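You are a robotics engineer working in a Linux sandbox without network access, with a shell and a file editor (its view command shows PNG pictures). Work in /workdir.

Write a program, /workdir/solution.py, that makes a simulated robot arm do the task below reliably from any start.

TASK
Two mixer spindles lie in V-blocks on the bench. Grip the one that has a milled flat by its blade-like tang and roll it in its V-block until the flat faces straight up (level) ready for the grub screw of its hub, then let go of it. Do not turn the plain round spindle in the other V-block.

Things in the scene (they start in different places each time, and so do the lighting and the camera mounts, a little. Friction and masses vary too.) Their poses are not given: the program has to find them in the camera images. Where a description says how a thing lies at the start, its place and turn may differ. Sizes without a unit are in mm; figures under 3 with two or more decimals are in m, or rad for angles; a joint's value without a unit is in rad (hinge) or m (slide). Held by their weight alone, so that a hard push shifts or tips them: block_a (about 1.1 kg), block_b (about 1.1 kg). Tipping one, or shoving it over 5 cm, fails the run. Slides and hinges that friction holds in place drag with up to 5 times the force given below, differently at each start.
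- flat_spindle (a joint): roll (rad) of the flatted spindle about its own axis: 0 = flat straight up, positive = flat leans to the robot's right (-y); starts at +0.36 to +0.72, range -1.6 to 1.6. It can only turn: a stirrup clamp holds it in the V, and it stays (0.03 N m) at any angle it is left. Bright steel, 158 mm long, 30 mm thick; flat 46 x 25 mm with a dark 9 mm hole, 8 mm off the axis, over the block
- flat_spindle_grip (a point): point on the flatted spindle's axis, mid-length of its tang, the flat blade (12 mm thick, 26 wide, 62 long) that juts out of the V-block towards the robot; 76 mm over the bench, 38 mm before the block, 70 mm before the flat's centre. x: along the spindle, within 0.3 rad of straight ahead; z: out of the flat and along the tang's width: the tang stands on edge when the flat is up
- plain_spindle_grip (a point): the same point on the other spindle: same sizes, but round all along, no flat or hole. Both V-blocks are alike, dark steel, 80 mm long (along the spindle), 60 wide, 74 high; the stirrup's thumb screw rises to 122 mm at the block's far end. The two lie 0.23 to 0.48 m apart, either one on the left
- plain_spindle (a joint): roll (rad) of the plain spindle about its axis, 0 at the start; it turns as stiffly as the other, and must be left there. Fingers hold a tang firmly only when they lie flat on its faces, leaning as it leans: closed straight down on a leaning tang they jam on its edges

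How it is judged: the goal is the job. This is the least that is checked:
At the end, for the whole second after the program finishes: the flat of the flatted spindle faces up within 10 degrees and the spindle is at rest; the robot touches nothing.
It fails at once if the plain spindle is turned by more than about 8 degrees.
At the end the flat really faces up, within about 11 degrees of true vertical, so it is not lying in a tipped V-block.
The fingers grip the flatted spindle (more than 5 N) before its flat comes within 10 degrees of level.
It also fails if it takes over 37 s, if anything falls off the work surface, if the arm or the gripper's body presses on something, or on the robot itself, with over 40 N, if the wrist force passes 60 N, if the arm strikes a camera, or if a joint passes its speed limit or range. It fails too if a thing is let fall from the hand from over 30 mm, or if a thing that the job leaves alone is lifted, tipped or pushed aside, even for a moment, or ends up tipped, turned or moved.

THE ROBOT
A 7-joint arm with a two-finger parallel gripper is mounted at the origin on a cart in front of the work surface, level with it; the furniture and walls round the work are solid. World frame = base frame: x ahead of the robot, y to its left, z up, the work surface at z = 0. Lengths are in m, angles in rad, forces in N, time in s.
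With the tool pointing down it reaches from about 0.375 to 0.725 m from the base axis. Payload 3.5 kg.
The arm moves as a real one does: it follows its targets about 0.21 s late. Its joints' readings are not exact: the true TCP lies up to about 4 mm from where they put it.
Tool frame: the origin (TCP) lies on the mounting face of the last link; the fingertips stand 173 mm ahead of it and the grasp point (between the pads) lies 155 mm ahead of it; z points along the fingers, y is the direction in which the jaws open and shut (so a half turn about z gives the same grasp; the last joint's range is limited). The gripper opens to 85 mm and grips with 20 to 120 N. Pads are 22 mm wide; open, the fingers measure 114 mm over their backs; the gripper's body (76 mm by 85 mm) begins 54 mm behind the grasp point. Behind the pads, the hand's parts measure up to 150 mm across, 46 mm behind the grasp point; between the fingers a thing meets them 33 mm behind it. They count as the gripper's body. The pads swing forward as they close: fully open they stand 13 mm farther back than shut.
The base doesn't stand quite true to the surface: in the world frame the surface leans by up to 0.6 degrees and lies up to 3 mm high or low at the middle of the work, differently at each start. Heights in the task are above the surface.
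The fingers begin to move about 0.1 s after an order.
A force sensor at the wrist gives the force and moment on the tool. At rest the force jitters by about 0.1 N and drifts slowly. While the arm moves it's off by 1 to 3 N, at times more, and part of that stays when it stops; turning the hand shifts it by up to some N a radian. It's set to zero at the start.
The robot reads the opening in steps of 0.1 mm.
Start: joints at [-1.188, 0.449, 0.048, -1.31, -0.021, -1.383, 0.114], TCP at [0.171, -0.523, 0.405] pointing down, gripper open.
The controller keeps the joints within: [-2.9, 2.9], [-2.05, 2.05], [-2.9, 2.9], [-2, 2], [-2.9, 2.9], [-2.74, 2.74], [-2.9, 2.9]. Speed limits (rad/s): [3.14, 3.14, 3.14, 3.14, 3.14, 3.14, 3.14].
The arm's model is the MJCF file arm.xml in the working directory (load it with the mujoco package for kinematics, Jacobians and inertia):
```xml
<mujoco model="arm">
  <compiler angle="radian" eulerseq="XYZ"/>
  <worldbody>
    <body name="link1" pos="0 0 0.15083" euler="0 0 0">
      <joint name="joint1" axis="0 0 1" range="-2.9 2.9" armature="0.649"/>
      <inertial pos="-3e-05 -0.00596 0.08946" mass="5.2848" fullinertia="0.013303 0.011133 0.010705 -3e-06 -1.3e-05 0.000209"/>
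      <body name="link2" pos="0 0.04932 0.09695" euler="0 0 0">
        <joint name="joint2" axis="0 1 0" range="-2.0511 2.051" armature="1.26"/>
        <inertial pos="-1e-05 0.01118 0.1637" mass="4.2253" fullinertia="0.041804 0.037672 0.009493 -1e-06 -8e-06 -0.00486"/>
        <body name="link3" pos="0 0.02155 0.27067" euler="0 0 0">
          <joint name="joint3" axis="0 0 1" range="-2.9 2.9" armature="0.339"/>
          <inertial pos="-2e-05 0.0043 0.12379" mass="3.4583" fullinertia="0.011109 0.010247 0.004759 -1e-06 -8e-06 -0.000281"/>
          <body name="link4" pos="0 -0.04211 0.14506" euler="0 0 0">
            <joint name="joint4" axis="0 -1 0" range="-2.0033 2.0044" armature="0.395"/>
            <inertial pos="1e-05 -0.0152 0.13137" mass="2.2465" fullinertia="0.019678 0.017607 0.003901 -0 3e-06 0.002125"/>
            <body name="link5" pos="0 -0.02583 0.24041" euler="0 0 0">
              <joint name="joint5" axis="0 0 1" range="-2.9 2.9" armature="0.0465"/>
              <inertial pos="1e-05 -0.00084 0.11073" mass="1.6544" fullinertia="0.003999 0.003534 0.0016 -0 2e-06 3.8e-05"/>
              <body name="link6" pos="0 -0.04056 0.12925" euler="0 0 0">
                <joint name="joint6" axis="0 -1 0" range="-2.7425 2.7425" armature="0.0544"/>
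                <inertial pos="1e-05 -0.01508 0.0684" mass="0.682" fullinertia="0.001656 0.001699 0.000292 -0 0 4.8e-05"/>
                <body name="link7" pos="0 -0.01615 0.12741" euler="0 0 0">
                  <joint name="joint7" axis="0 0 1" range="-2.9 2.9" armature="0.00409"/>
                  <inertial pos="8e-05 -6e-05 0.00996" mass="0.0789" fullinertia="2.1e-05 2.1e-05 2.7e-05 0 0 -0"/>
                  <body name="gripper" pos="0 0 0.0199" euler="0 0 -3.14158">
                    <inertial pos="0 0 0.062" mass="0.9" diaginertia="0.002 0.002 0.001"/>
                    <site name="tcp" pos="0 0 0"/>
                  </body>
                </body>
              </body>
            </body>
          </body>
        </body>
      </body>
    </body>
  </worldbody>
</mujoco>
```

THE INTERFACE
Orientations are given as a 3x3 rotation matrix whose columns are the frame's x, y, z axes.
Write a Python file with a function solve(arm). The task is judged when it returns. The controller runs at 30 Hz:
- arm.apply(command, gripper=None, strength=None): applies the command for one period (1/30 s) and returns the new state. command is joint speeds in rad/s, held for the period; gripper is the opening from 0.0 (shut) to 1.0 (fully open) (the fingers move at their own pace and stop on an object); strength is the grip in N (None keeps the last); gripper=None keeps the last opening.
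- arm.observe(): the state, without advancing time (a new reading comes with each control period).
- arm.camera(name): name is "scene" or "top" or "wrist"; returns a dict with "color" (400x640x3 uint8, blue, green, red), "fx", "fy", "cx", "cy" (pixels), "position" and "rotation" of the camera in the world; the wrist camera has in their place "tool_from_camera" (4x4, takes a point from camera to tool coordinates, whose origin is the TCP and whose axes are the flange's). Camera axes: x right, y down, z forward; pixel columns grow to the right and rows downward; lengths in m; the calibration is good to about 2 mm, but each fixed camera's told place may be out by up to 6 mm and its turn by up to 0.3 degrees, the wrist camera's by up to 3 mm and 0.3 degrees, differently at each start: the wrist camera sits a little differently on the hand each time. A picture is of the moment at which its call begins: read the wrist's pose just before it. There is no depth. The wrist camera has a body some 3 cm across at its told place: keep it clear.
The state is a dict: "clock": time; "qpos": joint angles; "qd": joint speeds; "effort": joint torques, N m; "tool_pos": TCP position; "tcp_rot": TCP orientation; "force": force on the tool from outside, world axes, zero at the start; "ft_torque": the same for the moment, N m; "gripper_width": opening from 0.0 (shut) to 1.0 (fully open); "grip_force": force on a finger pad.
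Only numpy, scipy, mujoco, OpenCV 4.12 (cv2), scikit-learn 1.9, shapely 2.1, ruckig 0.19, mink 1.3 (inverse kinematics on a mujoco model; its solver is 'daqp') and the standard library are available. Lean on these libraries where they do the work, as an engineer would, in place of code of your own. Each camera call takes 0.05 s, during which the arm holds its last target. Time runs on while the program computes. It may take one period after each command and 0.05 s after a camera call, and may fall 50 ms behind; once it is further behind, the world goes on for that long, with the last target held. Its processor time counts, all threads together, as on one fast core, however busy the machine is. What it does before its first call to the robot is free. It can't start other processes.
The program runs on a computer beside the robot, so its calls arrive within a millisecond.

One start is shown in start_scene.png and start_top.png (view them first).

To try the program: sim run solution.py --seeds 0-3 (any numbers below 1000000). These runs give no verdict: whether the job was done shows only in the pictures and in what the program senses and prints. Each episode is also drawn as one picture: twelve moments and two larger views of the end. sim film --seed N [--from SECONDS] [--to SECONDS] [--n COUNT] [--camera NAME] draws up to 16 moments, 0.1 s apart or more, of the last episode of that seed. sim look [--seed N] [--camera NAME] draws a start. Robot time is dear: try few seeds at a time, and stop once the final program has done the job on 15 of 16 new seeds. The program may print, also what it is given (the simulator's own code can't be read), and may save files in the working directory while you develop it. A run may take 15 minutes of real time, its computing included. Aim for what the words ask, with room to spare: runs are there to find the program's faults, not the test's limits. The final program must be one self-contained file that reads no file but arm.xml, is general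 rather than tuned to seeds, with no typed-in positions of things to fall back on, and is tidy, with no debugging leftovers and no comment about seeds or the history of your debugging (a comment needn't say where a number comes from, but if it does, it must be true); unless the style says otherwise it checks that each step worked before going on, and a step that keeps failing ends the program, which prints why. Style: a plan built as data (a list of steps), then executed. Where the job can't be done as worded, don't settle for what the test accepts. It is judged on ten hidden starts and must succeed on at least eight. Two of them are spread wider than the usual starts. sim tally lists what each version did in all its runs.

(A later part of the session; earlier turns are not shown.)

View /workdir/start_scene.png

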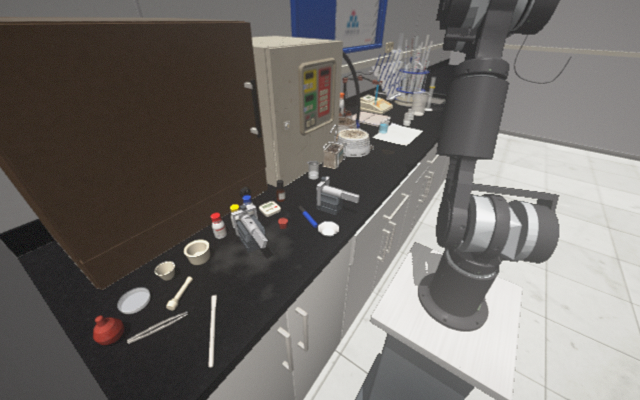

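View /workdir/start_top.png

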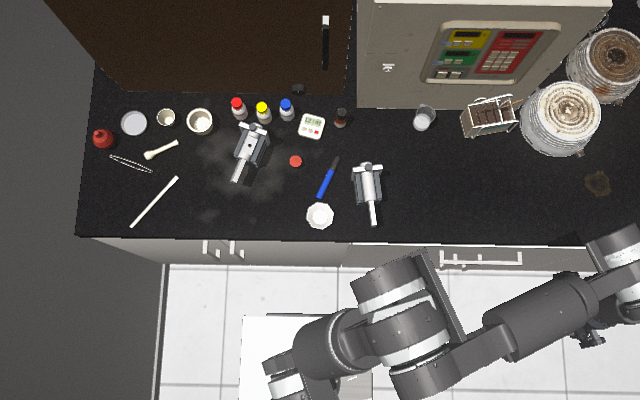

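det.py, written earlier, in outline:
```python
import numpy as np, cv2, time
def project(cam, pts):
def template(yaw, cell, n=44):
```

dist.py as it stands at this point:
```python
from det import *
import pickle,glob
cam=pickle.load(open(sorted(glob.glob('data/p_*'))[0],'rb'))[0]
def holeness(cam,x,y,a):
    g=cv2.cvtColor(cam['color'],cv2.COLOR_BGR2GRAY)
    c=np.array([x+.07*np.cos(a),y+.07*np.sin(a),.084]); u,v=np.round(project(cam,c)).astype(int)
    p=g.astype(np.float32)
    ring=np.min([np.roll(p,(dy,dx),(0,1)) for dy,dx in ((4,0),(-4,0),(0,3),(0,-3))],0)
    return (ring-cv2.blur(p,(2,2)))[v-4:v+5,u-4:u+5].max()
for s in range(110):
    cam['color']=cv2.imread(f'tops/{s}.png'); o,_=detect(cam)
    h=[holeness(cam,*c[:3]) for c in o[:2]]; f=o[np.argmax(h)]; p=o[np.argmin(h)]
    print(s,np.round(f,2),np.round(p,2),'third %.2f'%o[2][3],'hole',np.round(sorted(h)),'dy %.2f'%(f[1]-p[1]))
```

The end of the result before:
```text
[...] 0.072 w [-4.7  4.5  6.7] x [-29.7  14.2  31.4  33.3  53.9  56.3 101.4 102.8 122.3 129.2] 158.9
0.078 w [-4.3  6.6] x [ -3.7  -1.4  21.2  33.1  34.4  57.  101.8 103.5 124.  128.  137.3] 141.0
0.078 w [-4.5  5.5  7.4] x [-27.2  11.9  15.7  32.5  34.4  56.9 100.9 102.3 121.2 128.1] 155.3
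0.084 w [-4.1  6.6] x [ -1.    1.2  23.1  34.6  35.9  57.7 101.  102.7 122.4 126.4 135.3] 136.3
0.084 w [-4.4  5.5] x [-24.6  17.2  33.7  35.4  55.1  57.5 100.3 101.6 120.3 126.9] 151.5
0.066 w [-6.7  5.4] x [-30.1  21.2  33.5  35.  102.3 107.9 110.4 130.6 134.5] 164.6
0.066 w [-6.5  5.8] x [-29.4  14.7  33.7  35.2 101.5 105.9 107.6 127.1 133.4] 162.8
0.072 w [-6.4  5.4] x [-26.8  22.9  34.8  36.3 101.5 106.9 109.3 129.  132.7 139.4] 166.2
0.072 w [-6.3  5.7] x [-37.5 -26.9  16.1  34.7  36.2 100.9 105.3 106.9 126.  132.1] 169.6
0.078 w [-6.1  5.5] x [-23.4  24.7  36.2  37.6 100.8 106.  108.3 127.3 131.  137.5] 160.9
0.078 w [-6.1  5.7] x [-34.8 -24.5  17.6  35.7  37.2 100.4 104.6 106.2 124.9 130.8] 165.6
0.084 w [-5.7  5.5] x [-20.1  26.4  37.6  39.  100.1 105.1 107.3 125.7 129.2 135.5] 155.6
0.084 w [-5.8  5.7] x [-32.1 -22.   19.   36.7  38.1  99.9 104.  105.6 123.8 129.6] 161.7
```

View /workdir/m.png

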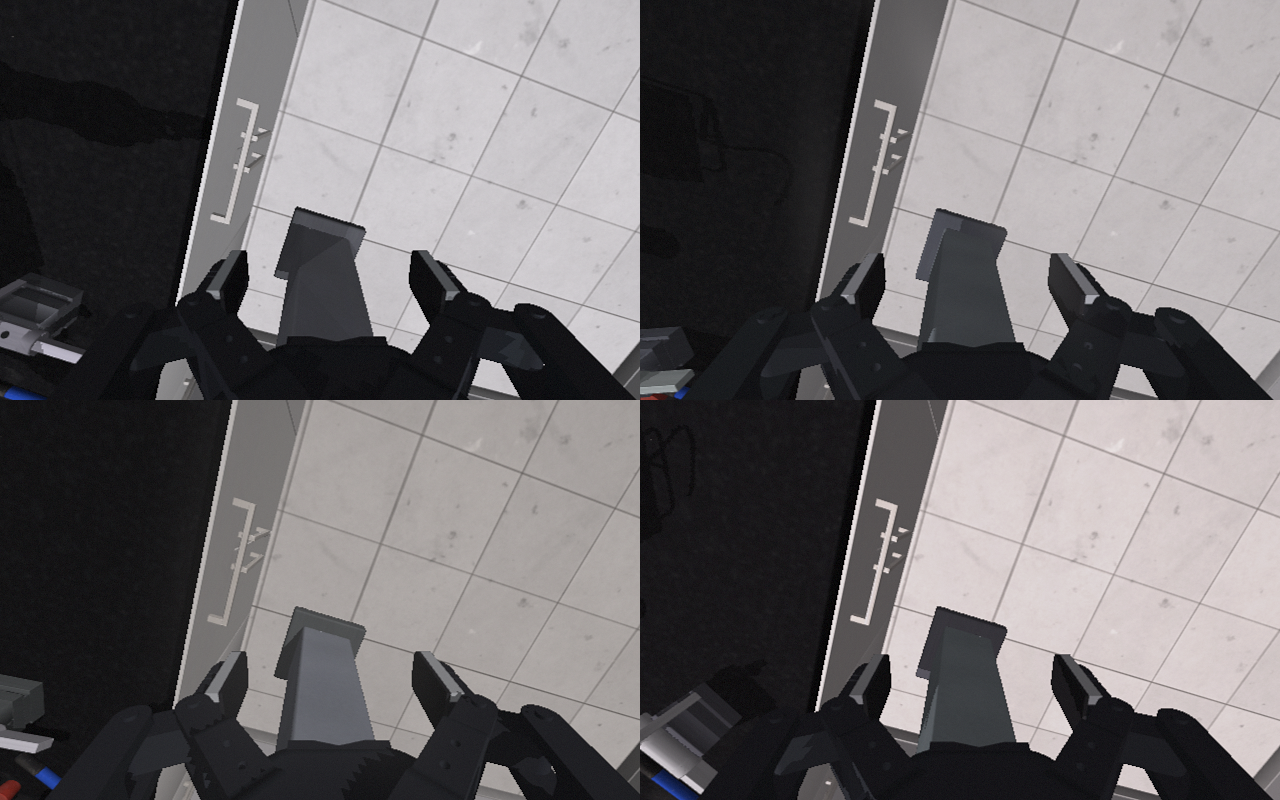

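```bash
cd /workdir; mkdir -p wr; for s in $(seq 0 29); do p=$(sim look --seed $s --camera wrist | awk '{print $2}'); mv $p wr/$s.png; done
cat > fing.py <<'E'
import numpy as np,cv2,pickle,glob
from det import project
c=pickle.load(open(sorted(glob.glob('data/p_*'))[0],'rb'))[1][0][1]; T=c['tool_from_camera']
cam=dict(c,position=T[:3,3],rotation=T[:3,:3])
P=np.array([[-.011,-.0425,.160],[-.011,.0425,.160]]); uv=project(cam,P); print(uv)
R=[];ims=[]
for s in range(30):
    im=cv2.imread(f'wr/{s}.png'); g=cv2.GaussianBlur(im.mean(2),(0,0),.8); o=[]
    for (u,v),sg in zip(np.round(uv).astype(int),(1,-1)):
        cols=u+sg*np.arange(-12,13); strip=g[v-18:v+4][:,cols]; d=np.gradient(strip,axis=1)
        k=d[:,1:-1].argmax(1)+1; r=np.arange(len(k)); w=np.stack([d[r,k-1],d[r,k],d[r,k+1]]); e=k+.5*(w[0]-w[2])/(w[0]-2*w[1]+w[2])
        o.append(u+sg*(np.percentile(e,80)-12)); o.append(w[1].min())
        if s==0: print(e.round(1))
    R.append(o); ims.append(im[235:310,215:445])
R=np.array(R); gap=R[:,2]-R[:,0]; mid=(R[:,2]+R[:,0])/2; print(np.c_[R,gap,mid].round(1)); print(gap.mean(),gap.std(),mid.mean(),mid.std(),np.diff(uv[:,0]),uv[:,0].mean())
cv2.imwrite('m.png',cv2.resize(np.vstack([np.hstack(ims[i:i+3]) for i in range(0,18,3)]),None,fx=2.5,fy=2.5))
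E
python3 fing.py
```

View /workdir/m.png

```text
[[247.27941339 284.84240035]
 [406.63827239 285.00975974]]
[13.8 13.8 13.8 13.8 13.9 14.4 14.8 14.8 14.8 14.8 14.8 14.8 14.8 14.8
 14.8 14.8 14.8 14.8 14.8 14.8 14.8 14.8]
[5.8 5.8 5.8 5.8 5.9 6.3 6.7 6.8 6.8 6.8 6.8 6.8 6.8 6.8 6.8 6.8 6.8 6.8
 6.8 6.8 6.8 6.6]
[[249.8  53.  412.2  53.1 162.4 331. ]
 [244.8  59.5 406.2  45.5 161.4 325.5]
 [249.8  62.1 410.3  62.1 160.4 330. ]
 [247.8  57.4 411.2  61.7 163.4 329.5]
 [249.8  50.9 409.   49.7 159.2 329.4]
 [249.8  67.2 411.3  70.2 161.5 330.5]
 [248.8  54.9 413.2  57.  164.4 331. ]
 [246.8  60.6 409.3  59.8 162.5 328. ]
 [246.   59.5 408.3  67.  162.3 327.1]
 [250.8  43.2 412.7  44.5 161.9 331.7]
 [245.8  54.5 405.2  55.  159.4 325.5]
 [250.8  62.  410.5  61.3 159.6 330.6]
 [246.8  67.9 410.8  68.5 164.  328.8]
 [250.9  53.5 413.3  51.1 162.4 332.1]
 [249.9  45.2 411.2  39.1 161.3 330.5]
 [242.4  48.8 406.2  45.4 163.8 324.3]
 [246.9  47.8 409.4  43.6 162.5 328.1]
 [246.7  55.8 410.3  63.9 163.5 328.5]
 [248.8  53.2 411.5  56.9 162.7 330.2]
 [245.9  44.7 407.2  67.5 161.3 326.6]
 [247.9  37.5 411.2  42.8 163.3 329.5]
 [247.8  63.5 411.2  67.6 163.3 329.5]
 [249.8  59.7 410.3  59.3 160.4 330. ]
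 [247.8  62.8 412.2  59.3 164.4 330. ]
 [244.5  59.  405.3  63.3 160.7 324.9]
 [244.8  57.7 406.2  59.4 161.4 325.5]
 [246.8  65.5 409.2  66.7 162.3 328. ]
 [252.   60.9 412.8  67.7 160.8 332.4]
 [246.7  58.7 407.2  61.9 160.5 327. ]
 [248.8  51.  411.2  55.  162.4 330. ]]
161.9898082807504 1.425386613283924 328.8695467114829 2.1738753518799108 [159.358859] 326.95884289244145
```

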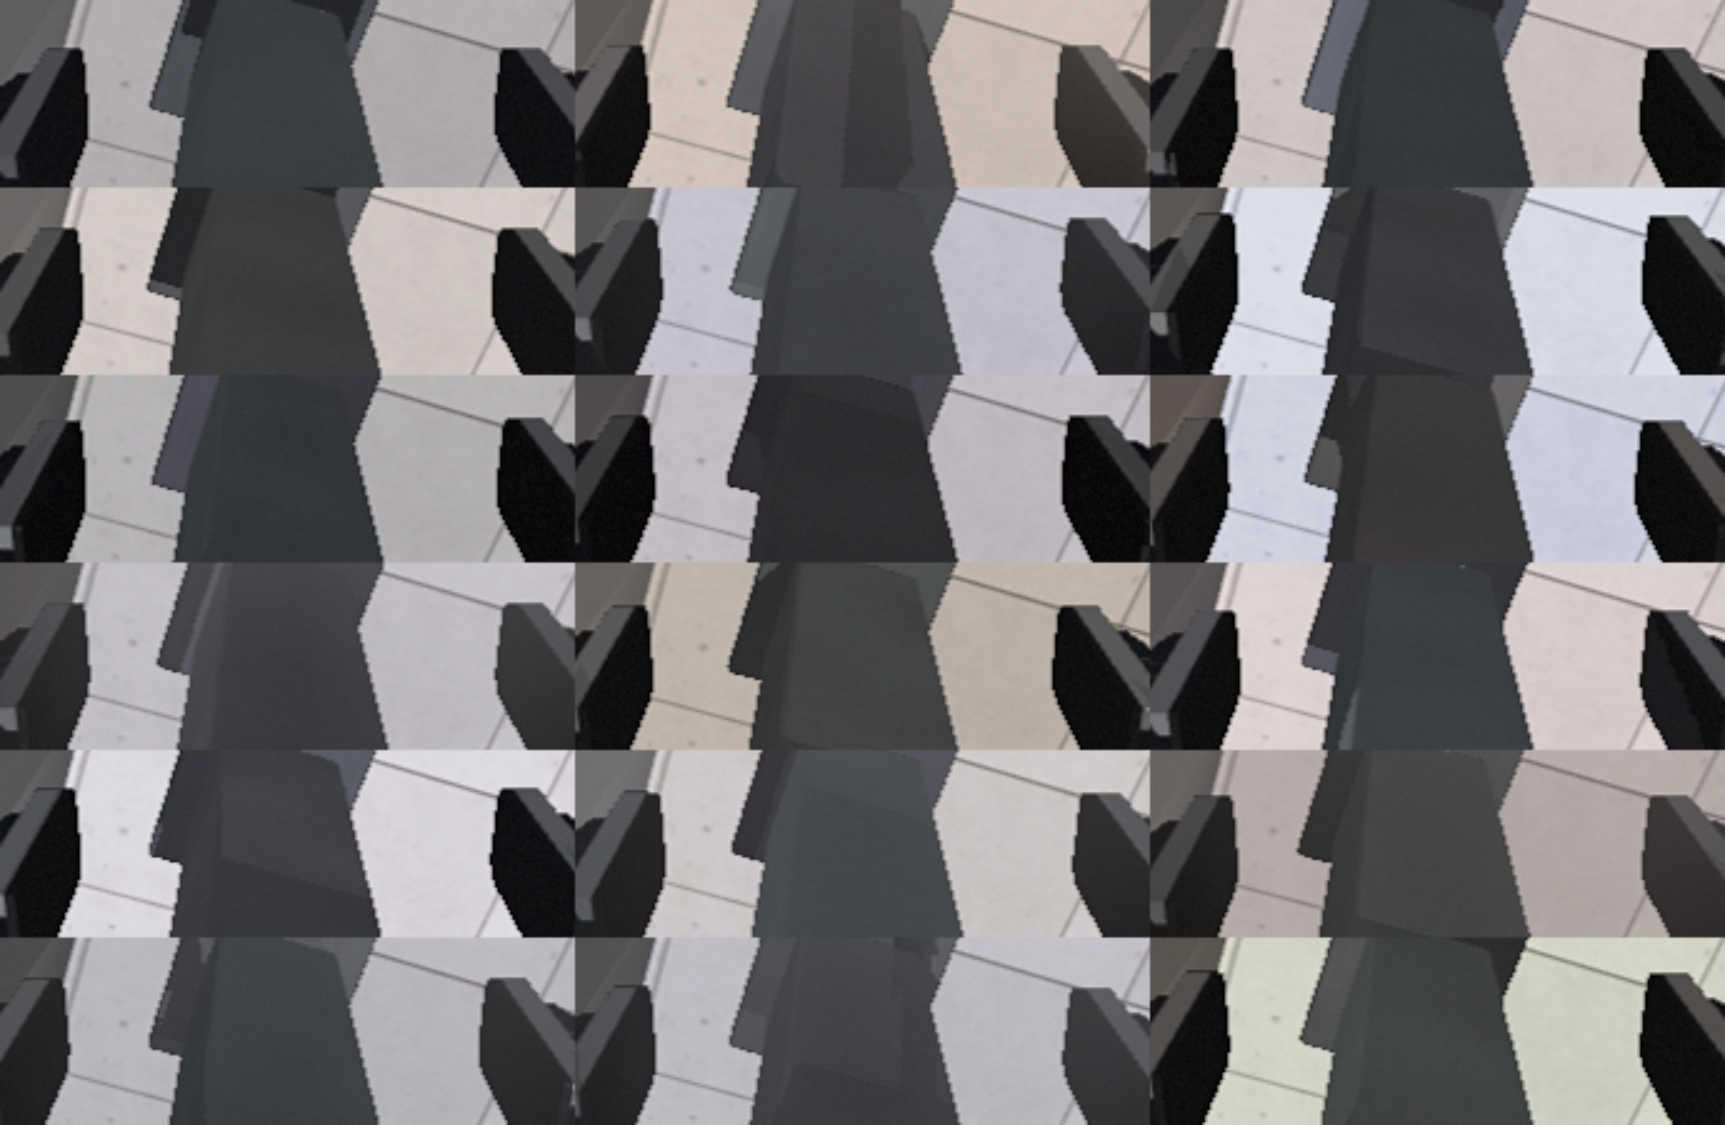

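```bash
cd /workdir; cat > solution.py <<'E'
"""Roll the flatted mixer spindle in its V-block until its flat faces up.

The top camera finds both spindles. The wrist camera tells them apart by the hole
and measures the flatted one by fitting its outline. The hand leans as the tang
leans, grips it, turns about the spindle's axis until upright and lets go.
The steps are listed in PLAN and run by solve().
"""
import os
from dataclasses import dataclass
from typing import Callable, NamedTuple

import cv2
import mink
import mujoco
import numpy as np
from scipy.ndimage import map_coordinates
from scipy.optimize import least_squares
from scipy.spatial.transform import Rotation

# The spindle in its own frame: origin mid-tang, x along the axis, z out of the flat.
AXIS_HEIGHT = 0.076
RADIUS = 0.015
TANG_THICKNESS = 0.012
TANG_OUTLINE = np.array([0.0307, 0.0057, 0.0127])  # half sizes, less the rounded edges
HOLE = np.array([0.070, 0.0, 0.008])
HOLE_RADIUS = 0.0045
GRIP_POINT = np.array([-0.010, 0.0, 0.0])
START_ROLL = 0.54  # middle of the stated range

# The robot.
PERIOD = 1 / 30
SETTLE_TIME = 0.55
GRASP_DEPTH = 0.155
FULL_OPENING = 0.085
PAD_CORNERS = np.array([[-0.011, -0.0432, 0.160], [-0.011, 0.0432, 0.160]])  # as seen, open
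JOINT_MARGIN = 0.06
MAX_JOINT_SPEED = 2.0
ELBOW_UP = np.array([0.0, 0.3, 0.0, -1.7, 0.0, -1.1, 0.0])

# The job.
HOVER, STANDOFF = 0.12, 0.06  # grasp point to spindle axis, along the fingers
PITCHES = (0.0, 0.1, 0.2, 0.3, 0.4)  # leaning out over the block eases the elbow
APPROACH_OPENING = 0.45
GRIP_STRENGTH = 40.0
FORCE_LIMIT = 25.0
FORCE_DEADBAND = 3.0
COMPLIANCE = 0.0004  # m/s per N
CENTRING_TOLERANCE = 0.0007
LEVEL_TOLERANCE = np.radians(4)
MAX_TRIES = 3
LAST_RETRY_TIME = 24.0  # a fresh grip and roll must still fit in the 37 s


class StepFailed(Exception):
    """A step's check did not pass."""


def require(condition, reason):
    if not condition:
        raise StepFailed(reason)


# ---------------------------------------------------------------- geometry
# A spindle pose is the array (x, y, z, yaw, roll).

def axes(yaw, roll, pitch=0.0):
    return Rotation.from_euler("ZXY", [yaw, roll, pitch]).as_matrix()


def to_world(pose, points):
    return pose[:3] + points @ axes(*pose[3:]).T


def project(view, points):
    local = (points - view["position"]) @ view["rotation"]
    return local[..., :2] / local[..., 2:] * (view["fx"], view["fy"]) + (view["cx"], view["cy"])


def hand_pose(pose, roll, pitch, standoff):
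    """Grasp point and tool axes for a hand leaning by roll, standoff short of the tang."""
    rotation = axes(pose[3], roll, pitch) @ np.diag([1.0, -1.0, -1.0])
    return to_world(pose, GRIP_POINT) - standoff * rotation[:, 2], rotation


# ---------------------------------------------------------------- top camera

def block_template(yaw, cell, half, centre):
    """Plan view of a spindle in its block, and the mask of the cells to compare."""
    grid = np.arange(-half, half + 1) * cell
    x, y = np.meshgrid(grid, grid, indexing="ij")
    along = x * np.cos(yaw) + y * np.sin(yaw) + centre
    across = np.abs(y * np.cos(yaw) - x * np.sin(yaw))

    def patch(start, end, half_width):
        return (along > start) & (along < end) & (across < half_width)

    shade = np.zeros(x.shape, np.float32)
    shade[patch(0.038, 0.118, 0.032)] = 0.4  # block
    shade[patch(0.031, 0.127, 0.014)] = 1.0  # shaft
    shade[patch(-0.031, 0.032, 0.008)] = 1.0  # tang
    shade[patch(0.108, 0.120, 0.036)] = 0.9  # stirrup
    mask = patch(-0.040, 0.040, 0.028) | patch(0.020, 0.125, 0.044)
    return cv2.GaussianBlur(shade, (0, 0), 0.8), mask.astype(np.float32)


def match_spindles(view, count=3, min_score=0.5):
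    """Rough poses of the things that look most like a spindle, best first."""
    cell, half, centre, apart = 0.0025, 44, 0.045, 30
    xs, ys = np.arange(0.20, 0.85, cell), np.arange(-0.58, 0.58, cell)
    yaws = np.arange(-1.12, 1.13, 0.08)
    plane = np.stack(np.meshgrid(xs, ys, [AXIS_HEIGHT + 0.009], indexing="ij"), -1)[:, :, 0]
    pixels = project(view, plane).astype(np.float32)
    plan = cv2.remap(view["color"].min(2).astype(np.float32), pixels, None, cv2.INTER_LINEAR)
    templates = [block_template(yaw, cell, half, centre) for yaw in yaws]
    scores = np.array([cv2.matchTemplate(plan, shade, cv2.TM_CCOEFF_NORMED, mask=mask)
                       for shade, mask in templates])
    scores[~np.isfinite(scores)] = 0
    poses = []
    while len(poses) < count and scores.max() > min_score:
        k, i, j = np.unravel_index(scores.argmax(), scores.shape)
        middle = np.array([xs[i + half], ys[j + half], AXIS_HEIGHT])
        poses.append(np.r_[middle - centre * axes(yaws[k], 0)[:, 0], yaws[k], START_ROLL])
        scores[:, max(i - apart, 0):i + apart, max(j - apart, 0):j + apart] = 0
    return poses


def hole_contrast(view, pose):
    """How much darker than all its neighbours the darkest spot near the hole's place is."""
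    grey = cv2.cvtColor(view["color"], cv2.COLOR_BGR2GRAY).astype(np.float32) + 1
    around = np.min([np.roll(grey, shift, (0, 1))
                     for shift in ((3, 0), (-3, 0), (0, 2), (0, -2))], 0)
    u, v = np.round(project(view, to_world(pose, HOLE))).astype(int)
    return (around / grey)[v - 5:v + 6, u - 4:u + 5].max()


# ---------------------------------------------------------------- wrist camera

def mount_error(view):
    """Shift of the camera on the hand, from where it sees the open pads (tool frame)."""
    grey = cv2.GaussianBlur(view["color"].mean(2), (0, 0), 0.8)
    expected = project(view, PAD_CORNERS)
    seen = []
    for (u, v), inward in zip(np.round(expected).astype(int), (1, -1)):
        columns = u + inward * np.arange(-12, 13)
        rise = np.gradient(grey[v - 18:v + 4, columns], axis=1)
        require(np.median(rise.max(1)) > 10, "a finger pad does not stand out in the picture")
        weights = np.maximum(rise - 0.5 * rise.max(1, keepdims=True), 0) + 1e-9
        edges = weights @ columns / weights.sum(1)
        seen.append(inward * np.percentile(inward * edges, 80))
    sideways_and_ahead = view["rotation"][:, [0, 2]]
    fit = least_squares(
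        lambda shift: project(view, PAD_CORNERS - sideways_and_ahead @ shift)[:, 0] - seen,
        np.zeros(2))
    require(np.linalg.norm(fit.x) < 0.008, "the finger pads are not where they should be seen")
    return sideways_and_ahead @ fit.x


def find_hole(view, pose, reach=0.02):
    """Pixel of the dark round spot nearest to the hole's expected place."""
    centre = to_world(pose, HOLE)
    scale = view["fx"] / ((centre - view["position"]) @ view["rotation"][:, 2])
    radius = HOLE_RADIUS * scale
    grey = cv2.cvtColor(view["color"], cv2.COLOR_BGR2GRAY)
    kernel = cv2.getStructuringElement(cv2.MORPH_ELLIPSE, (2 * int(1.5 * radius) + 1,) * 2)
    dark = grey < 0.6 * cv2.morphologyEx(grey, cv2.MORPH_CLOSE, kernel)
    _, _, stats, spots = cv2.connectedComponentsWithStats(dark.astype(np.uint8), connectivity=4)
    width, height, area = stats[:, 2:].T
    miss = np.linalg.norm(spots - project(view, centre), axis=1)
    fits = ((miss < reach * scale) & (area > 0.3 * np.pi * radius ** 2)
            & (np.maximum(width, height) < 3 * radius) & (area > 0.6 * width * height))
    require(fits.any(), "no hole is seen in this spindle")
    return spots[fits][miss[fits].argmin()]


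def outline(view, pose):
    """Points and tangents (spindle frame) on the edges of tang, shaft and hole in this view."""
    eye = ((view["position"] - pose[:3]) @ axes(*pose[3:]))[1:]
    length, thick, wide = TANG_OUTLINE
    lines = [([-length, -0.004, wide], [-length, 0.004, wide], 12)]
    corners = np.array([[thick, wide], [thick, -wide], [-thick, -wide], [-thick, wide]])
    bearings = np.arctan2(corners[:, 0] - eye[0], eye[1] - corners[:, 1])
    for corner in corners[[bearings.argmin(), bearings.argmax()]]:
        lines.append(([-0.027, *corner], [0.024, *corner], 20))
    spread = np.arccos(RADIUS / np.linalg.norm(eye))
    for angle in np.arctan2(*eye) + np.array([-spread, spread]):
        limb = RADIUS * np.array([np.sin(angle), np.cos(angle)])
        lines.append(([0.033, *limb], [0.045, *limb], 6))
        if limb[1] < HOLE[2]:  # not milled away by the flat
            lines.append(([0.049, *limb], [0.088, *limb], 14))
    points = [np.linspace(start, end, n) for start, end, n in lines]
    tangents = [np.tile(np.subtract(end, start), (n, 1)) for start, end, n in lines]
    turn = np.linspace(0, 2 * np.pi, 16, endpoint=False)
    rim = HOLE_RADIUS * np.c_[np.cos(turn), np.sin(turn), np.zeros_like(turn)]
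    return np.vstack(points + [HOLE + rim]), np.vstack(tangents + [np.cross([0, 0, 1], rim)])


def match_edges(view, grey, pose, reach):
    """For each outline point, the strongest edge within reach pixels across the outline."""
    points, tangents = outline(view, pose)
    pixels = project(view, to_world(pose, points))
    along = project(view, to_world(pose, points + 0.01 * tangents)) - pixels
    normals = along[:, ::-1] * (-1, 1) / np.linalg.norm(along, axis=1, keepdims=True)
    offsets = np.arange(-reach, reach + 0.01, 0.1)

    def shade(shift):
        at = pixels[:, None] + (offsets + shift)[:, None] * normals[:, None]
        return map_coordinates(grey, [at[..., 1], at[..., 0]], order=1, mode="nearest")

    steps = np.abs(shade(0.7) - shade(-0.7))
    best = steps.argmax(1)
    strength = np.where((best > 0) & (best < len(offsets) - 1), steps.max(1), 0)
    return points, pixels + offsets[best, None] * normals, normals, strength


def fit_spindle(view, guess, spread=0):
    """Pose of the flatted spindle in one picture; spread widens the search round the guess."""
    grey = cv2.GaussianBlur(view["color"].mean(2, dtype=np.float32), (0, 0), 0.7)
    ray = np.r_[(find_hole(view, guess) - (view["cx"], view["cy"])) / (view["fx"], view["fy"]), 1]
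    depth = (to_world(guess, HOLE) - view["position"]) @ view["rotation"][:, 2]

    def through_hole(farther, yaw, roll):
        hole = view["position"] + view["rotation"] @ ray * (depth + farther)
        return np.r_[hole - axes(yaw, roll) @ HOLE, yaw, roll]

    def support(pose):
        return np.minimum(match_edges(view, grey, pose, 1.5)[3], 30).mean()

    starts = [through_hole(farther, guess[3] + 0.025 * i, guess[4] + 0.15 * j)
              for farther in (-0.005, 0.0, 0.005)
              for i in range(-1 - 4 * spread, 2 + 4 * spread)
              for j in range(-1 - spread, 2 + spread)]
    pose = max(starts, key=support)
    for reach in (4, 3, 2, 1.5):
        points, edges, normals, strength = match_edges(view, grey, pose, reach)
        seen = strength > 6
        require(seen.mean() > 0.55, "too little of the spindle's outline is seen")
        fit = least_squares(
            lambda p: ((project(view, to_world(p, points)) - edges) * normals).sum(1)[seen],
            pose, loss="soft_l1", f_scale=0.4, x_scale=[1, 1, 1, 20, 100])
        pose = fit.x
    require(np.sqrt(np.mean(fit.fun ** 2)) < 0.8 and abs(pose[2] - AXIS_HEIGHT) < 0.02,
            "the outline does not fit the spindle")
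    return pose


# ---------------------------------------------------------------- the arm

def smooth_steps(duration):
    """Minimum-jerk progress up to 1, one value per control period."""
    s = np.linspace(0, 1, int(duration / PERIOD) + 1)[1:]
    return s ** 3 * (10 - 15 * s + 6 * s ** 2)


class Robot:
    """Motions and sensing. Poses are of the grasp point; motions start and end at rest."""

    def __init__(self, arm):
        self.arm = arm
        model = mujoco.MjModel.from_xml_path(
            os.path.join(os.path.dirname(os.path.abspath(__file__)), "arm.xml"))
        model.jnt_range[:] += (JOINT_MARGIN, -JOINT_MARGIN)
        self.joint_range = model.jnt_range
        self.configuration = mink.Configuration(model)
        self.tool_task = mink.FrameTask("tcp", "site", 1.0, 0.3, lm_damping=0.1)
        self.limits = [mink.ConfigurationLimit(model)]
        self.camera_shift = np.zeros(3)
        self.state = arm.observe()

    def ik(self, point, rotation, start):
        """Joint angles near start that give this pose, or None if it is out of reach."""
        self.configuration.update(np.clip(start, *self.joint_range.T))
        self.tool_task.set_target(mink.SE3.from_rotation_and_translation(
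            mink.SO3.from_matrix(rotation), point - GRASP_DEPTH * rotation[:, 2]))
        for _ in range(40):
            self.configuration.integrate_inplace(mink.solve_ik(
                self.configuration, [self.tool_task], 1.0, "daqp", 1e-4, limits=self.limits), 1.0)
            if np.linalg.norm(self.tool_task.compute_error(self.configuration)) < 2e-5:
                return self.configuration.q.copy()
        return None

    def ik_elbow_up(self, point, rotation):
        return self.ik(point, rotation, np.r_[np.arctan2(point[1], point[0]), ELBOW_UP[1:]])

    def pose(self):
        rotation = self.state["tcp_rot"]
        return self.state["tool_pos"] + GRASP_DEPTH * rotation[:, 2], rotation

    def opening(self):
        return self.state["gripper_width"] * FULL_OPENING

    def wrist_view(self, in_tool_frame=False):
        self.state = self.arm.observe()
        view = self.arm.camera("wrist")
        mount = view["tool_from_camera"]
        position, rotation = mount[:3, 3] + self.camera_shift, mount[:3, :3]
        if not in_tool_frame:
            position = self.state["tool_pos"] + self.state["tcp_rot"] @ position
            rotation = self.state["tcp_rot"] @ rotation
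        return dict(view, position=position, rotation=rotation)

    def hold(self, duration):
        for _ in range(round(duration / PERIOD)):
            self.state = self.arm.apply(np.zeros(7))

    def set_fingers(self, opening, duration):
        for width in np.linspace(self.state["gripper_width"], opening, round(duration / PERIOD)):
            self.state = self.arm.apply(np.zeros(7), float(width), GRIP_STRENGTH)
        self.hold(0.35)

    def swing_to(self, point, rotation):
        """Joint-space motion, for travel above everything on the bench."""
        goal = self.ik_elbow_up(point, rotation)
        require(goal is not None, "the place is out of reach")
        travel = goal - self.state["qpos"]
        for step in np.diff(smooth_steps(0.8 + 0.9 * np.abs(travel).max()), prepend=0):
            self.state = self.arm.apply(travel * step / PERIOD, APPROACH_OPENING)
        self.hold(SETTLE_TIME)

    def move_to(self, point, rotation, duration, compliant=False):
        """Straight motion that stops at a hard contact; if compliant it gives way to force."""
        start, start_rotation = self.pose()
        turn = Rotation.from_matrix(rotation @ start_rotation.T).as_rotvec()
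        joints, unloaded, give = self.state["qpos"], self.state["force"], np.zeros(3)
        try:
            for s in smooth_steps(duration):
                force = self.state["force"] - unloaded
                require(np.linalg.norm(force) < FORCE_LIMIT, "the hand meets too much force")
                if compliant:
                    give += COMPLIANCE * PERIOD * (
                        force - np.clip(force, -FORCE_DEADBAND, FORCE_DEADBAND))
                goal = self.ik(start + s * (point - start) + give,
                               Rotation.from_rotvec(s * turn).as_matrix() @ start_rotation, joints)
                require(goal is not None, "the path leaves the arm's reach")
                speeds = (goal - joints) / PERIOD
                speeds /= max(1.0, np.abs(speeds).max() / MAX_JOINT_SPEED)
                self.state = self.arm.apply(speeds)
                joints = joints + speeds * PERIOD
        finally:
            self.hold(SETTLE_TIME)


# ---------------------------------------------------------------- the steps

@dataclass
class Job:
    """What the steps know and hand on to each other."""
    robot: Robot
    candidates: list = None
    spindle: np.ndarray = None
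    pitch: float = 0.0
    at_tang: bool = False

    def move_hand(self, roll, standoff, duration, compliant=False):
        self.robot.move_to(*hand_pose(self.spindle, roll, self.pitch, standoff),
                           duration, compliant)

    def look(self, spread=0):
        self.spindle = fit_spindle(self.robot.wrist_view(), self.spindle, spread)


def calibrate_wrist_camera(job):
    job.robot.set_fingers(1.0, PERIOD)
    job.robot.camera_shift += mount_error(job.robot.wrist_view(in_tool_frame=True))


def locate_spindles(job):
    view = job.robot.arm.camera("top")
    poses = match_spindles(view)
    require(poses, "the top camera shows no spindle")
    job.candidates = sorted(poses[:2], key=lambda pose: -hole_contrast(view, pose)) + poses[2:]


def identify_flatted_spindle(job):
    """Look at the likeliest spindle; if it fails, the next try takes the next one."""
    job.spindle = job.candidates.pop(0)
    job.candidates.append(job.spindle)
    choose_pitch(job)
    job.robot.swing_to(*hand_pose(job.spindle, 0.0, job.pitch, HOVER))
    job.look(spread=1)


def choose_pitch(job):
    """The least pitch with which the whole roll is within reach."""
    lean = job.spindle[4]
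    for pitch in PITCHES:
        poses = [hand_pose(job.spindle, roll, pitch, standoff)
                 for roll in (0.0, lean / 2, lean) for standoff in (-0.01, STANDOFF)]
        solutions = [job.robot.ik_elbow_up(*pose) for pose in poses]
        if any(joints is None for joints in solutions):
            continue
        job.pitch = pitch
        if min(joints[3] for joints in solutions) > job.robot.joint_range[3, 0] + 0.02:
            return
    require(all(joints is not None for joints in solutions), "the spindle is out of reach")


def lean_with_tang(job):
    back_off(job)
    choose_pitch(job)
    job.move_hand(job.spindle[4], STANDOFF, 1.5)
    job.look()


def straddle_tang(job):
    """Bring the open fingers round the tang and centre them on it by eye."""
    job.at_tang = True
    for duration in (1.2, 0.4, 0.4, 0.4):
        job.move_hand(job.spindle[4], 0.0, duration)
        job.look()
        point, rotation = job.robot.pose()
        miss = (to_world(job.spindle, GRIP_POINT) - point) @ rotation
        skew = np.arcsin(axes(*job.spindle[3:])[:, 2] @ rotation[:, 1])
        if abs(miss[1]) < CENTRING_TOLERANCE and np.linalg.norm(miss) < 0.002 and abs(skew) < 0.06:
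            return
    raise StepFailed("the fingers do not come to lie square round the tang")


def grip_tang(job):
    robot = job.robot
    robot.set_fingers(0.0, 1.0)
    require(robot.state["grip_force"] > 10, "the fingers hold nothing")
    require(abs(robot.opening() - TANG_THICKNESS) < 0.002,
            f"the fingers are {robot.opening() * 1000:.1f} mm apart, not flat on the tang")


def roll_upright(job):
    robot = job.robot
    point, _ = robot.pose()
    _, upright = hand_pose(job.spindle, 0.0, job.pitch, 0.0)
    robot.move_to(point, upright, 1.0 + 2.5 * abs(job.spindle[4]), compliant=True)
    require(robot.state["grip_force"] > 10, "the grip was lost")
    job.spindle[4] = 0.0


def back_off(job):
    """If the fingers are at the tang, open them and draw back along them."""
    if not job.at_tang:
        return
    robot = job.robot
    robot.set_fingers(APPROACH_OPENING, 0.5)
    require(robot.opening() > 2 * TANG_THICKNESS, "the fingers do not open")
    point, rotation = robot.pose()
    robot.move_to(point - STANDOFF * rotation[:, 2], rotation, 0.9)
    job.at_tang = False


def check_level(job):
    job.look()
    roll = job.spindle[4]
    require(abs(roll) < LEVEL_TOLERANCE, f"the flat still leans by {np.degrees(roll):.1f} degrees")
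    print(f"The flat faces up: its measured lean is {np.degrees(roll):.1f} degrees.")


class Step(NamedTuple):
    name: str
    action: Callable
    retry_from: str


PLAN = [
    Step("calibrate", calibrate_wrist_camera, retry_from="calibrate"),
    Step("locate", locate_spindles, retry_from="locate"),
    Step("identify", identify_flatted_spindle, retry_from="identify"),
    Step("lean", lean_with_tang, retry_from="lean"),
    Step("straddle", straddle_tang, retry_from="lean"),
    Step("grip", grip_tang, retry_from="lean"),
    Step("roll", roll_upright, retry_from="lean"),
    Step("let go", back_off, retry_from="let go"),
    Step("check", check_level, retry_from="lean"),
]


def solve(arm):
    job = Job(Robot(arm))
    names = [step.name for step in PLAN]
    failures = dict.fromkeys(names, 0)
    index = 0
    while index < len(PLAN):
        step = PLAN[index]
        try:
            step.action(job)
            index += 1
        except StepFailed as reason:
            print(f"Step '{step.name}' failed: {reason}.")
            failures[step.name] += 1
            if failures[step.name] >= MAX_TRIES or job.robot.state["clock"] > LAST_RETRY_TIME:
                give_up(job, step, "it keeps failing" if failures[step.name] >= MAX_TRIES
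                        else "no time is left for another try")
                return
            index = names.index(step.retry_from)


def give_up(job, step, why):
    print(f"Giving up at step '{step.name}': {why}.")
    try:
        back_off(job)
    except StepFailed as reason:
        print(f"Could not back off: {reason}.")
E
cat > mkdev.sh <<'E'
cat solution.py > dev.py
cat >> dev.py <<'X'

import pickle
np.set_printoptions(precision=4,suppress=True,linewidth=170)
_solve=solve; _fit=fit_spindle; VIEWS=[]; LOG=[]
def fit_spindle(view,guess,spread=0):
    VIEWS.append([view,guess.copy(),spread,None]); p=_fit(view,guess,spread); VIEWS[-1][3]=p.copy(); print('    fit',p); return p
class Spy:
    def __init__(s,a): s.a=a
    def observe(s): return s.a.observe()
    def camera(s,n): return s.a.camera(n)
    def apply(s,*a): st=s.a.apply(*a); LOG.append(st); return st
def wrap(st):
    def f(job):
        n=len(LOG); f0=job.robot.state['force']
        try: st.action(job)
        finally:
            s=job.robot.state; F=np.array([l['force']-f0 for l in LOG[n:]] or [np.zeros(3)])
            print(f"{st.name} t={s['clock']:.1f} pitch={job.pitch} w={job.robot.opening()*1e3:.1f} g={s['grip_force']:.0f} dFmax={np.linalg.norm(F,axis=1).max():.1f} dFend={F[-1].round(1)}", job.robot.camera_shift if st.name=='calibrate' else '')
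    return st._replace(action=f)
PLAN=[wrap(s) for s in PLAN]
def solve(arm):
    t0=arm.camera('top')
    try: _solve(Spy(arm))
    finally: pickle.dump((VIEWS,LOG,t0),open('/workdir/data/r_%.4f.pkl'%t0['position'][0],'wb')); print('file %.4f'%t0['position'][0])
X
E
sh mkdev.sh
cat > off.py <<'E'
from solution import *
import pickle,glob,time
cam=pickle.load(open(sorted(glob.glob('data/p_*'))[0],'rb'))[0]
class A:
    def __init__(s): s.q=np.array([-1.188, 0.449, 0.048, -1.31, -0.021, -1.383, 0.114]); s.m=mujoco.MjModel.from_xml_path('arm.xml'); s.d=mujoco.MjData(s.m); s.vmax=0; s.P=[]; s.Q=[]
    def observe(s):
        s.d.qpos[:]=s.q; mujoco.mj_kinematics(s.m,s.d); R=s.d.site_xmat[0].reshape(3,3).copy(); p=s.d.site_xpos[0].copy(); s.P.append(np.r_[p+.173*R[:,2],np.linalg.norm(s.d.xpos-[.035,.517,.598],axis=1).min()]); s.Q.append(s.q)
        return dict(qpos=s.q.copy(),tool_pos=p,tcp_rot=R,force=np.zeros(3),gripper_width=.45,grip_force=40,clock=0)
    def apply(s,v,*a): s.q=s.q+v/30; s.vmax=max(s.vmax,abs(v).max()); return s.observe()
for s in range(110):
    cam['color']=cv2.imread(f'tops/{s}.png'); P=match_spindles(cam); h=[hole_contrast(cam,p) for p in P[:2]]
    a=A(); j=Job(Robot(a)); j.spindle=P[int(np.argmax(h))]; t=time.process_time()
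    try:
        choose_pitch(j); j.robot.swing_to(*hand_pose(j.spindle,0,j.pitch,HOVER)); zmin=np.array(a.P)[:,2].min(); v0=a.vmax; a.vmax=0
        j.spindle[4]=.75; choose_pitch(j); j.move_hand(.75,STANDOFF,1.5); j.move_hand(.75,0,1.2); j.at_tang=True; roll_upright(j); back_off(j); r='ok'
    except StepFailed as e: r=e
    print(s,j.spindle[[0,1,3]].round(2),np.round(sorted(h),1),j.pitch,r,'zmin %.3f v %.2f %.2f cam %.2f q3 %.2f t %.2f'%(zmin,v0,a.vmax,np.array(a.P)[:,3].min(),abs(np.array(a.Q)[:,2]).max(),time.process_time()-t))
E
python3 off.py
```

```text
0 [ 0.51  0.18 -0.4 ] [1.5 8.3] 0.0 ok zmin 0.178 v 1.38 1.74 cam 0.38 q3 0.25 t 0.04
1 [ 0.4  -0.22  0.64] [1.1 9. ] 0.0 ok zmin 0.178 v 1.18 0.93 cam 0.51 q3 0.39 t 0.04
2 [0.4  0.26 0.  ] [ 0.9 19. ] 0.1 ok zmin 0.177 v 1.41 1.50 cam 0.36 q3 0.20 t 0.04
3 [ 0.42 -0.12 -0.24] [1.6 6.5] 0.1 ok zmin 0.177 v 1.11 1.01 cam 0.47 q3 0.15 t 0.04
4 [ 0.33 -0.26  0.32] [1.  9.6] 0.4 ok zmin 0.170 v 0.94 0.68 cam 0.52 q3 0.37 t 0.05
5 [ 0.43 -0.25  0.08] [ 1.3 15.4] 0.0 ok zmin 0.178 v 0.89 0.68 cam 0.51 q3 0.33 t 0.04
6 [ 0.39  0.26 -0.16] [1.  5.4] 0.3 ok zmin 0.176 v 1.41 1.42 cam 0.37 q3 0.11 t 0.05
7 [ 0.45 -0.14 -0.64] [ 1.  11.8] 0.0 ok zmin 0.178 v 1.12 1.43 cam 0.47 q3 0.23 t 0.04
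8 [0.39 0.25 0.24] [1.  9.6] 0.0 ok zmin 0.178 v 1.44 1.48 cam 0.36 q3 0.25 t 0.04
9 [ 0.5  -0.21 -0.4 ] [ 1.2 26.2] 0.0 ok zmin 0.178 v 1.02 0.85 cam 0.51 q3 0.28 t 0.04
10 [ 0.38  0.25 -0.08] [1.1 4.7] 0.3 ok zmin 0.176 v 1.41 1.37 cam 0.37 q3 0.11 t 0.05
11 [ 0.39  0.23 -0.48] [ 1.9 10.4] 0.4 ok zmin 0.170 v 1.35 1.47 cam 0.37 q3 0.31 t 0.07
12 [ 0.47 -0.11  0.32] [  1.4 221. ] 0.0 ok zmin 0.178 v 1.09 0.66 cam 0.48 q3 0.31 t 0.04
13 [ 0.38  0.3  -0.24] [1.4 1.4] 0.4 ok zmin 0.173 v 1.41 1.40 cam 0.37 q3 0.11 t 0.05
14 [0.46 0.11 0.  ] [ 1.1 21.3] 0.0 ok zmin 0.178 v 1.33 1.32 cam 0.41 q3 0.20 t 0.04
15 [ 0.49  0.16 -0.24] [1.6 6.2] 0.0 ok zmin 0.178 v 1.36 1.57 cam 0.39 q3 0.23 t 0.04
16 [ 0.45 -0.35 -0.08] [1.  7.4] 0.0 ok zmin 0.178 v 0.79 0.74 cam 0.56 q3 0.46 t 0.04
17 [0.49 0.11 0.24] [1.1 5.3] 0.0 ok zmin 0.178 v 1.32 0.95 cam 0.42 q3 0.22 t 0.04
18 [ 0.42 -0.15 -0.24] [ 1.  10.8] 0.0 ok zmin 0.178 v 1.06 1.02 cam 0.47 q3 0.15 t 0.04
19 [ 0.44 -0.13 -0.24] [1.  9.3] 0.0 ok zmin 0.178 v 1.11 1.04 cam 0.47 q3 0.16 t 0.04
20 [ 0.5  -0.2   0.16] [ 1.2 12.5] 0.0 ok zmin 0.178 v 1.00 0.67 cam 0.51 q3 0.39 t 0.04
21 [ 0.44  0.25 -0.24] [1.6 5.2] 0.2 ok zmin 0.177 v 1.41 1.52 cam 0.37 q3 0.13 t 0.04
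22 [ 0.43 -0.07  0.24] [ 1.4 14.3] 0.1 ok zmin 0.177 v 1.16 0.76 cam 0.46 q3 0.22 t 0.04
23 [0.39 0.24 0.16] [1.1 6.3] 0.1 ok zmin 0.177 v 1.41 1.34 cam 0.37 q3 0.17 t 0.04
24 [ 0.49 -0.21  0.16] [ 1.  57.7] 0.0 ok zmin 0.178 v 0.97 0.69 cam 0.51 q3 0.39 t 0.04
25 [ 0.49  0.16 -0.08] [1.6 4.9] 0.0 ok zmin 0.178 v 1.36 1.37 cam 0.40 q3 0.19 t 0.04
26 [0.49 0.16 0.4 ] [1.5 5.3] 0.0 ok zmin 0.178 v 1.33 0.86 cam 0.41 q3 0.25 t 0.04
27 [ 0.44 -0.02 -0.32] [ 1.1 16.4] 0.1 ok zmin 0.177 v 1.23 1.29 cam 0.44 q3 0.16 t 0.04
28 [ 0.37  0.24 -0.48] [1.6 6.7] 0.4 ok zmin 0.170 v 1.36 1.52 cam 0.31 q3 0.61 t 0.07
29 [ 0.37  0.19 -0.32] [ 1.2 13.5] 0.4 ok zmin 0.170 v 1.34 1.34 cam 0.41 q3 0.10 t 0.07
30 [ 0.48  0.2  -0.08] [0.9 6. ] 0.0 ok zmin 0.178 v 1.39 1.44 cam 0.38 q3 0.20 t 0.04
31 [ 0.51 -0.2   0.4 ] [ 0.9 17.5] 0.0 ok zmin 0.178 v 0.97 0.89 cam 0.52 q3 0.47 t 0.04
32 [ 0.54 -0.2   0.16] [ 1.  18.2] 0.0 ok zmin 0.178 v 1.00 0.70 cam 0.53 q3 0.46 t 0.04
33 [ 0.33 -0.26 -0.16] [1.2 9.6] 0.2 ok zmin 0.176 v 0.87 0.70 cam 0.52 q3 0.26 t 0.04
34 [ 0.46  0.22 -0.08] [1.5 5.7] 0.0 ok zmin 0.178 v 1.39 1.56 cam 0.37 q3 0.24 t 0.04
35 [ 0.44  0.12 -0.16] [1.4 4.1] 0.1 ok zmin 0.177 v 1.33 1.40 cam 0.41 q3 0.19 t 0.04
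36 [ 0.5   0.1  -0.16] [1.1 7.2] 0.0 ok zmin 0.178 v 1.32 1.35 cam 0.42 q3 0.19 t 0.04
37 [ 0.4  -0.1   0.56] [ 1.6 10.4] 0.3 ok zmin 0.173 v 1.14 0.64 cam 0.47 q3 0.33 t 0.05
38 [0.46 0.15 0.16] [1.4 6.7] 0.0 ok zmin 0.178 v 1.36 1.19 cam 0.41 q3 0.16 t 0.04
39 [ 0.39 -0.19 -0.4 ] [ 1.  10.9] 0.1 ok zmin 0.177 v 1.01 0.99 cam 0.49 q3 0.15 t 0.04
40 [ 0.39 -0.17 -0.48] [1.5 6.7] 0.1 ok zmin 0.177 v 1.04 1.13 cam 0.48 q3 0.13 t 0.04
41 [0.43 0.23 0.56] [1.2 5.4] 0.0 ok zmin 0.178 v 1.39 0.95 cam 0.39 q3 0.20 t 0.04
42 [ 0.43  0.17 -0.24] [1.6 5. ] 0.2 ok zmin 0.176 v 1.34 1.39 cam 0.41 q3 0.14 t 0.05
43 [ 0.45  0.13 -0.08] [ 1.1 11.4] 0.0 ok zmin 0.178 v 1.36 1.49 cam 0.40 q3 0.25 t 0.04
44 [ 0.41 -0.25 -0.24] [ 1.1 20.7] 0.0 ok zmin 0.178 v 0.90 0.75 cam 0.51 q3 0.25 t 0.04
45 [ 0.4   0.11 -0.24] [ 1.3 16.8] 0.3 ok zmin 0.173 v 1.30 1.25 cam 0.42 q3 0.10 t 0.05
46 [ 0.42  0.2  -0.16] [ 1.3 16.4] 0.2 ok zmin 0.176 v 1.37 1.37 cam 0.39 q3 0.14 t 0.05
47 [ 0.43  0.13 -0.88] [ 1.2 11.9] 0.4 ok zmin 0.170 v 1.27 2.00 cam 0.35 q3 0.91 t 0.08
48 [0.41 0.14 0.24] [ 1.3 10.3] 0.1 ok zmin 0.177 v 1.35 1.12 cam 0.41 q3 0.12 t 0.05
49 [0.36 0.24 0.32] [1.2 4.8] 0.1 ok zmin 0.177 v 1.43 1.29 cam 0.37 q3 0.17 t 0.04
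50 [0.44 0.11 0.32] [1.1 9.1] 0.0 ok zmin 0.178 v 1.32 1.04 cam 0.42 q3 0.15 t 0.04
51 [ 0.51 -0.09 -0.32] [ 0.9 10.4] 0.0 ok zmin 0.178 v 1.17 1.08 cam 0.47 q3 0.21 t 0.04
52 [0.4  0.22 0.  ] [1.2 5.6] 0.1 ok zmin 0.177 v 1.39 1.46 cam 0.37 q3 0.20 t 0.04
53 [ 0.37 -0.26 -0.4 ] [ 1.1 15.1] 0.0 ok zmin 0.178 v 0.87 0.90 cam 0.50 q3 0.18 t 0.04
54 [ 0.34 -0.26 -0.56] [1.1 4.5] 0.1 ok zmin 0.177 v 0.87 0.98 cam 0.51 q3 0.16 t 0.04
55 [ 0.42 -0.13 -0.24] [ 1.5 15. ] 0.1 ok zmin 0.177 v 1.10 1.00 cam 0.47 q3 0.15 t 0.04
56 [0.4  0.13 0.16] [1.5 7.3] 0.1 ok zmin 0.177 v 1.34 1.22 cam 0.41 q3 0.16 t 0.04
57 [ 0.44  0.09 -0.16] [1.  5.8] 0.1 ok zmin 0.177 v 1.30 1.33 cam 0.42 q3 0.17 t 0.04
58 [ 0.45 -0.29 -0.48] [1.4 5.4] 0.0 ok zmin 0.178 v 0.90 0.79 cam 0.53 q3 0.28 t 0.04
59 [ 0.47 -0.24 -0.4 ] [ 1.2 85.5] 0.0 ok zmin 0.178 v 0.96 0.82 cam 0.52 q3 0.27 t 0.04
60 [ 0.43 -0.29 -0.32] [1.7 1.7] 0.0 ok zmin 0.178 v 0.88 0.70 cam 0.53 q3 0.29 t 0.04
61 [ 0.45 -0.05  0.08] [ 1.6 34.8] 0.0 ok zmin 0.178 v 1.19 0.96 cam 0.45 q3 0.17 t 0.04
62 [0.44 0.17 0.  ] [ 1.3 20.4] 0.0 ok zmin 0.178 v 1.38 1.48 cam 0.39 q3 0.24 t 0.04
63 [ 0.35 -0.35  0.08] [0.9 5. ] 0.0 ok zmin 0.178 v 1.02 0.86 cam 0.54 q3 0.39 t 0.04
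64 [ 0.42 -0.14 -0.08] [ 1.  14.1] 0.1 ok zmin 0.177 v 1.08 0.83 cam 0.48 q3 0.20 t 0.04
65 [ 0.45 -0.06 -0.16] [1.7 4.4] 0.0 ok zmin 0.178 v 1.18 1.14 cam 0.45 q3 0.16 t 0.04
66 [ 0.43 -0.1   0.48] [1.  7.8] 0.1 ok zmin 0.177 v 1.12 0.69 cam 0.47 q3 0.31 t 0.04
67 [ 0.41 -0.24 -0.08] [ 1.9 72.5] 0.0 ok zmin 0.178 v 0.90 0.65 cam 0.51 q3 0.28 t 0.04
68 [0.47 0.22 0.32] [1.8 5.7] 0.0 ok zmin 0.178 v 1.39 1.04 cam 0.39 q3 0.22 t 0.04
69 [0.4  0.18 0.48] [1.2 6.5] 0.1 ok zmin 0.177 v 1.37 0.98 cam 0.40 q3 0.16 t 0.04
70 [ 0.47  0.18 -0.08] [1.3 3.8] 0.0 ok zmin 0.178 v 1.39 1.49 cam 0.38 q3 0.22 t 0.04
71 [0.44 0.22 0.48] [1.1 5.7] 0.0 ok zmin 0.178 v 1.39 0.99 cam 0.39 q3 0.20 t 0.04
72 [ 0.44 -0.21  0.08] [1.  7.9] 0.0 ok zmin 0.178 v 0.97 0.65 cam 0.50 q3 0.31 t 0.04
73 [ 0.33 -0.28  0.48] [ 1.  27.4] 0.4 ok zmin 0.170 v 0.96 0.77 cam 0.52 q3 0.38 t 0.05
74 [ 0.44 -0.19 -0.16] [ 1.  30.6] 0.0 ok zmin 0.178 v 1.03 0.82 cam 0.49 q3 0.23 t 0.04
75 [0.4  0.22 0.64] [1.5 7.3] 0.0 ok zmin 0.178 v 1.39 0.98 cam 0.39 q3 0.17 t 0.04
76 [0.47 0.19 0.48] [ 1.2 16. ] 0.0 ok zmin 0.178 v 1.37 0.87 cam 0.41 q3 0.24 t 0.04
77 [ 0.4  -0.21 -0.32] [1.6 8.2] 0.0 ok zmin 0.178 v 0.99 0.98 cam 0.49 q3 0.16 t 0.04
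78 [ 0.36 -0.26  0.08] [ 1.5 11.2] 0.1 ok zmin 0.177 v 0.86 0.69 cam 0.51 q3 0.30 t 0.04
79 [ 0.44 -0.08 -0.48] [1.2 6.4] 0.1 ok zmin 0.177 v 1.16 1.28 cam 0.46 q3 0.16 t 0.04
80 [ 0.42  0.07 -0.08] [ 1.8 13.4] 0.1 ok zmin 0.177 v 1.30 1.30 cam 0.42 q3 0.18 t 0.04
81 [ 0.35 -0.27 -0.64] [1.6 5.6] 0.1 ok zmin 0.177 v 0.87 1.02 cam 0.52 q3 0.15 t 0.04
82 [ 0.42 -0.1   0.08] [ 1.  11.6] 0.1 ok zmin 0.177 v 1.13 0.81 cam 0.47 q3 0.20 t 0.04
83 [ 0.51  0.13 -0.32] [1.2 7.7] 0.0 ok zmin 0.178 v 1.34 1.55 cam 0.41 q3 0.22 t 0.04
84 [ 0.5   0.18 -0.08] [1.5 4.6] 0.0 ok zmin 0.178 v 1.36 1.36 cam 0.39 q3 0.19 t 0.04
85 [ 0.45 -0.15  0.  ] [1.3 9.2] 0.0 ok zmin 0.178 v 1.07 0.77 cam 0.48 q3 0.23 t 0.04
86 [ 0.53  0.22 -0.4 ] [1.6 3.4] 0.0 ok zmin 0.178 v 1.39 1.70 cam 0.38 q3 0.23 t 0.04
87 [ 0.48 -0.21  0.  ] [ 1.  10.6] 0.0 ok zmin 0.178 v 0.99 0.62 cam 0.51 q3 0.33 t 0.04
88 [ 0.39 -0.13 -0.16] [0.9 8.3] 0.2 ok zmin 0.176 v 1.08 0.89 cam 0.48 q3 0.17 t 0.04
89 [ 0.41 -0.15 -0.32] [0.9 7.7] 0.1 ok zmin 0.177 v 1.08 1.00 cam 0.48 q3 0.16 t 0.04
90 [0.43 0.11 0.  ] [1.2 5.5] 0.1 ok zmin 0.177 v 1.32 1.24 cam 0.42 q3 0.15 t 0.04
91 [0.39 0.22 0.16] [ 1.3 13.4] 0.1 ok zmin 0.177 v 1.40 1.34 cam 0.38 q3 0.17 t 0.04
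92 [ 0.44 -0.17 -0.4 ] [ 1.4 15.4] 0.0 ok zmin 0.178 v 1.06 1.08 cam 0.48 q3 0.16 t 0.04
93 [ 0.36 -0.3  -0.4 ] [1. 7.] 0.0 ok zmin 0.178 v 0.79 0.79 cam 0.52 q3 0.23 t 0.04
94 [ 0.38 -0.19 -0.24] [ 1.  10.3] 0.2 ok zmin 0.176 v 0.98 0.82 cam 0.50 q3 0.21 t 0.04
95 [ 0.39 -0.22 -0.08] [1. 7.] 0.1 ok zmin 0.177 v 0.94 0.69 cam 0.50 q3 0.26 t 0.04
96 [0.5  0.11 0.08] [0.9 5.7] 0.0 ok zmin 0.178 v 1.31 1.09 cam 0.42 q3 0.20 t 0.04
97 [ 0.43 -0.11 -0.48] [1.4 8.2] 0.0 ok zmin 0.178 v 1.16 1.38 cam 0.46 q3 0.23 t 0.04
98 [ 0.41 -0.26 -0.64] [ 1.4 11.8] 0.0 ok zmin 0.178 v 0.94 1.09 cam 0.51 q3 0.18 t 0.04
99 [ 0.5  -0.17  0.24] [ 1.2 32.2] 0.0 ok zmin 0.178 v 1.04 0.68 cam 0.50 q3 0.38 t 0.04
100 [0.4  0.15 0.24] [1.5 4.4] 0.1 ok zmin 0.177 v 1.36 1.17 cam 0.41 q3 0.14 t 0.04
101 [ 0.49 -0.15  0.  ] [ 1.4 12.2] 0.0 ok zmin 0.178 v 1.07 0.69 cam 0.49 q3 0.29 t 0.04
102 [0.45 0.17 0.24] [1.7 5.4] 0.0 ok zmin 0.178 v 1.37 1.17 cam 0.40 q3 0.16 t 0.04
103 [ 0.42 -0.19  0.  ] [ 1.8 16.4] 0.0 ok zmin 0.178 v 0.99 0.70 cam 0.49 q3 0.25 t 0.04
104 [ 0.45  0.25 -0.24] [1.1 7. ] 0.1 ok zmin 0.178 v 1.41 1.69 cam 0.36 q3 0.19 t 0.04
105 [0.42 0.15 0.08] [1.2 8.6] 0.1 ok zmin 0.177 v 1.36 1.25 cam 0.41 q3 0.15 t 0.04
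106 [ 0.42 -0.15 -0.24] [1.  7.2] 0.0 ok zmin 0.178 v 1.06 1.02 cam 0.47 q3 0.15 t 0.04
107 [0.41 0.19 0.48] [ 1.4 10.4] 0.0 ok zmin 0.178 v 1.39 1.08 cam 0.40 q3 0.14 t 0.04
108 [ 0.45  0.26 -0.16] [ 1.5 10.7] 0.1 ok zmin 0.178 v 1.42 1.60 cam 0.36 q3 0.17 t 0.04
109 [0.37 0.2  0.08] [ 1.1 13.5] 0.2 ok zmin 0.176 v 1.38 1.31 cam 0.39 q3 0.14 t 0.04
```

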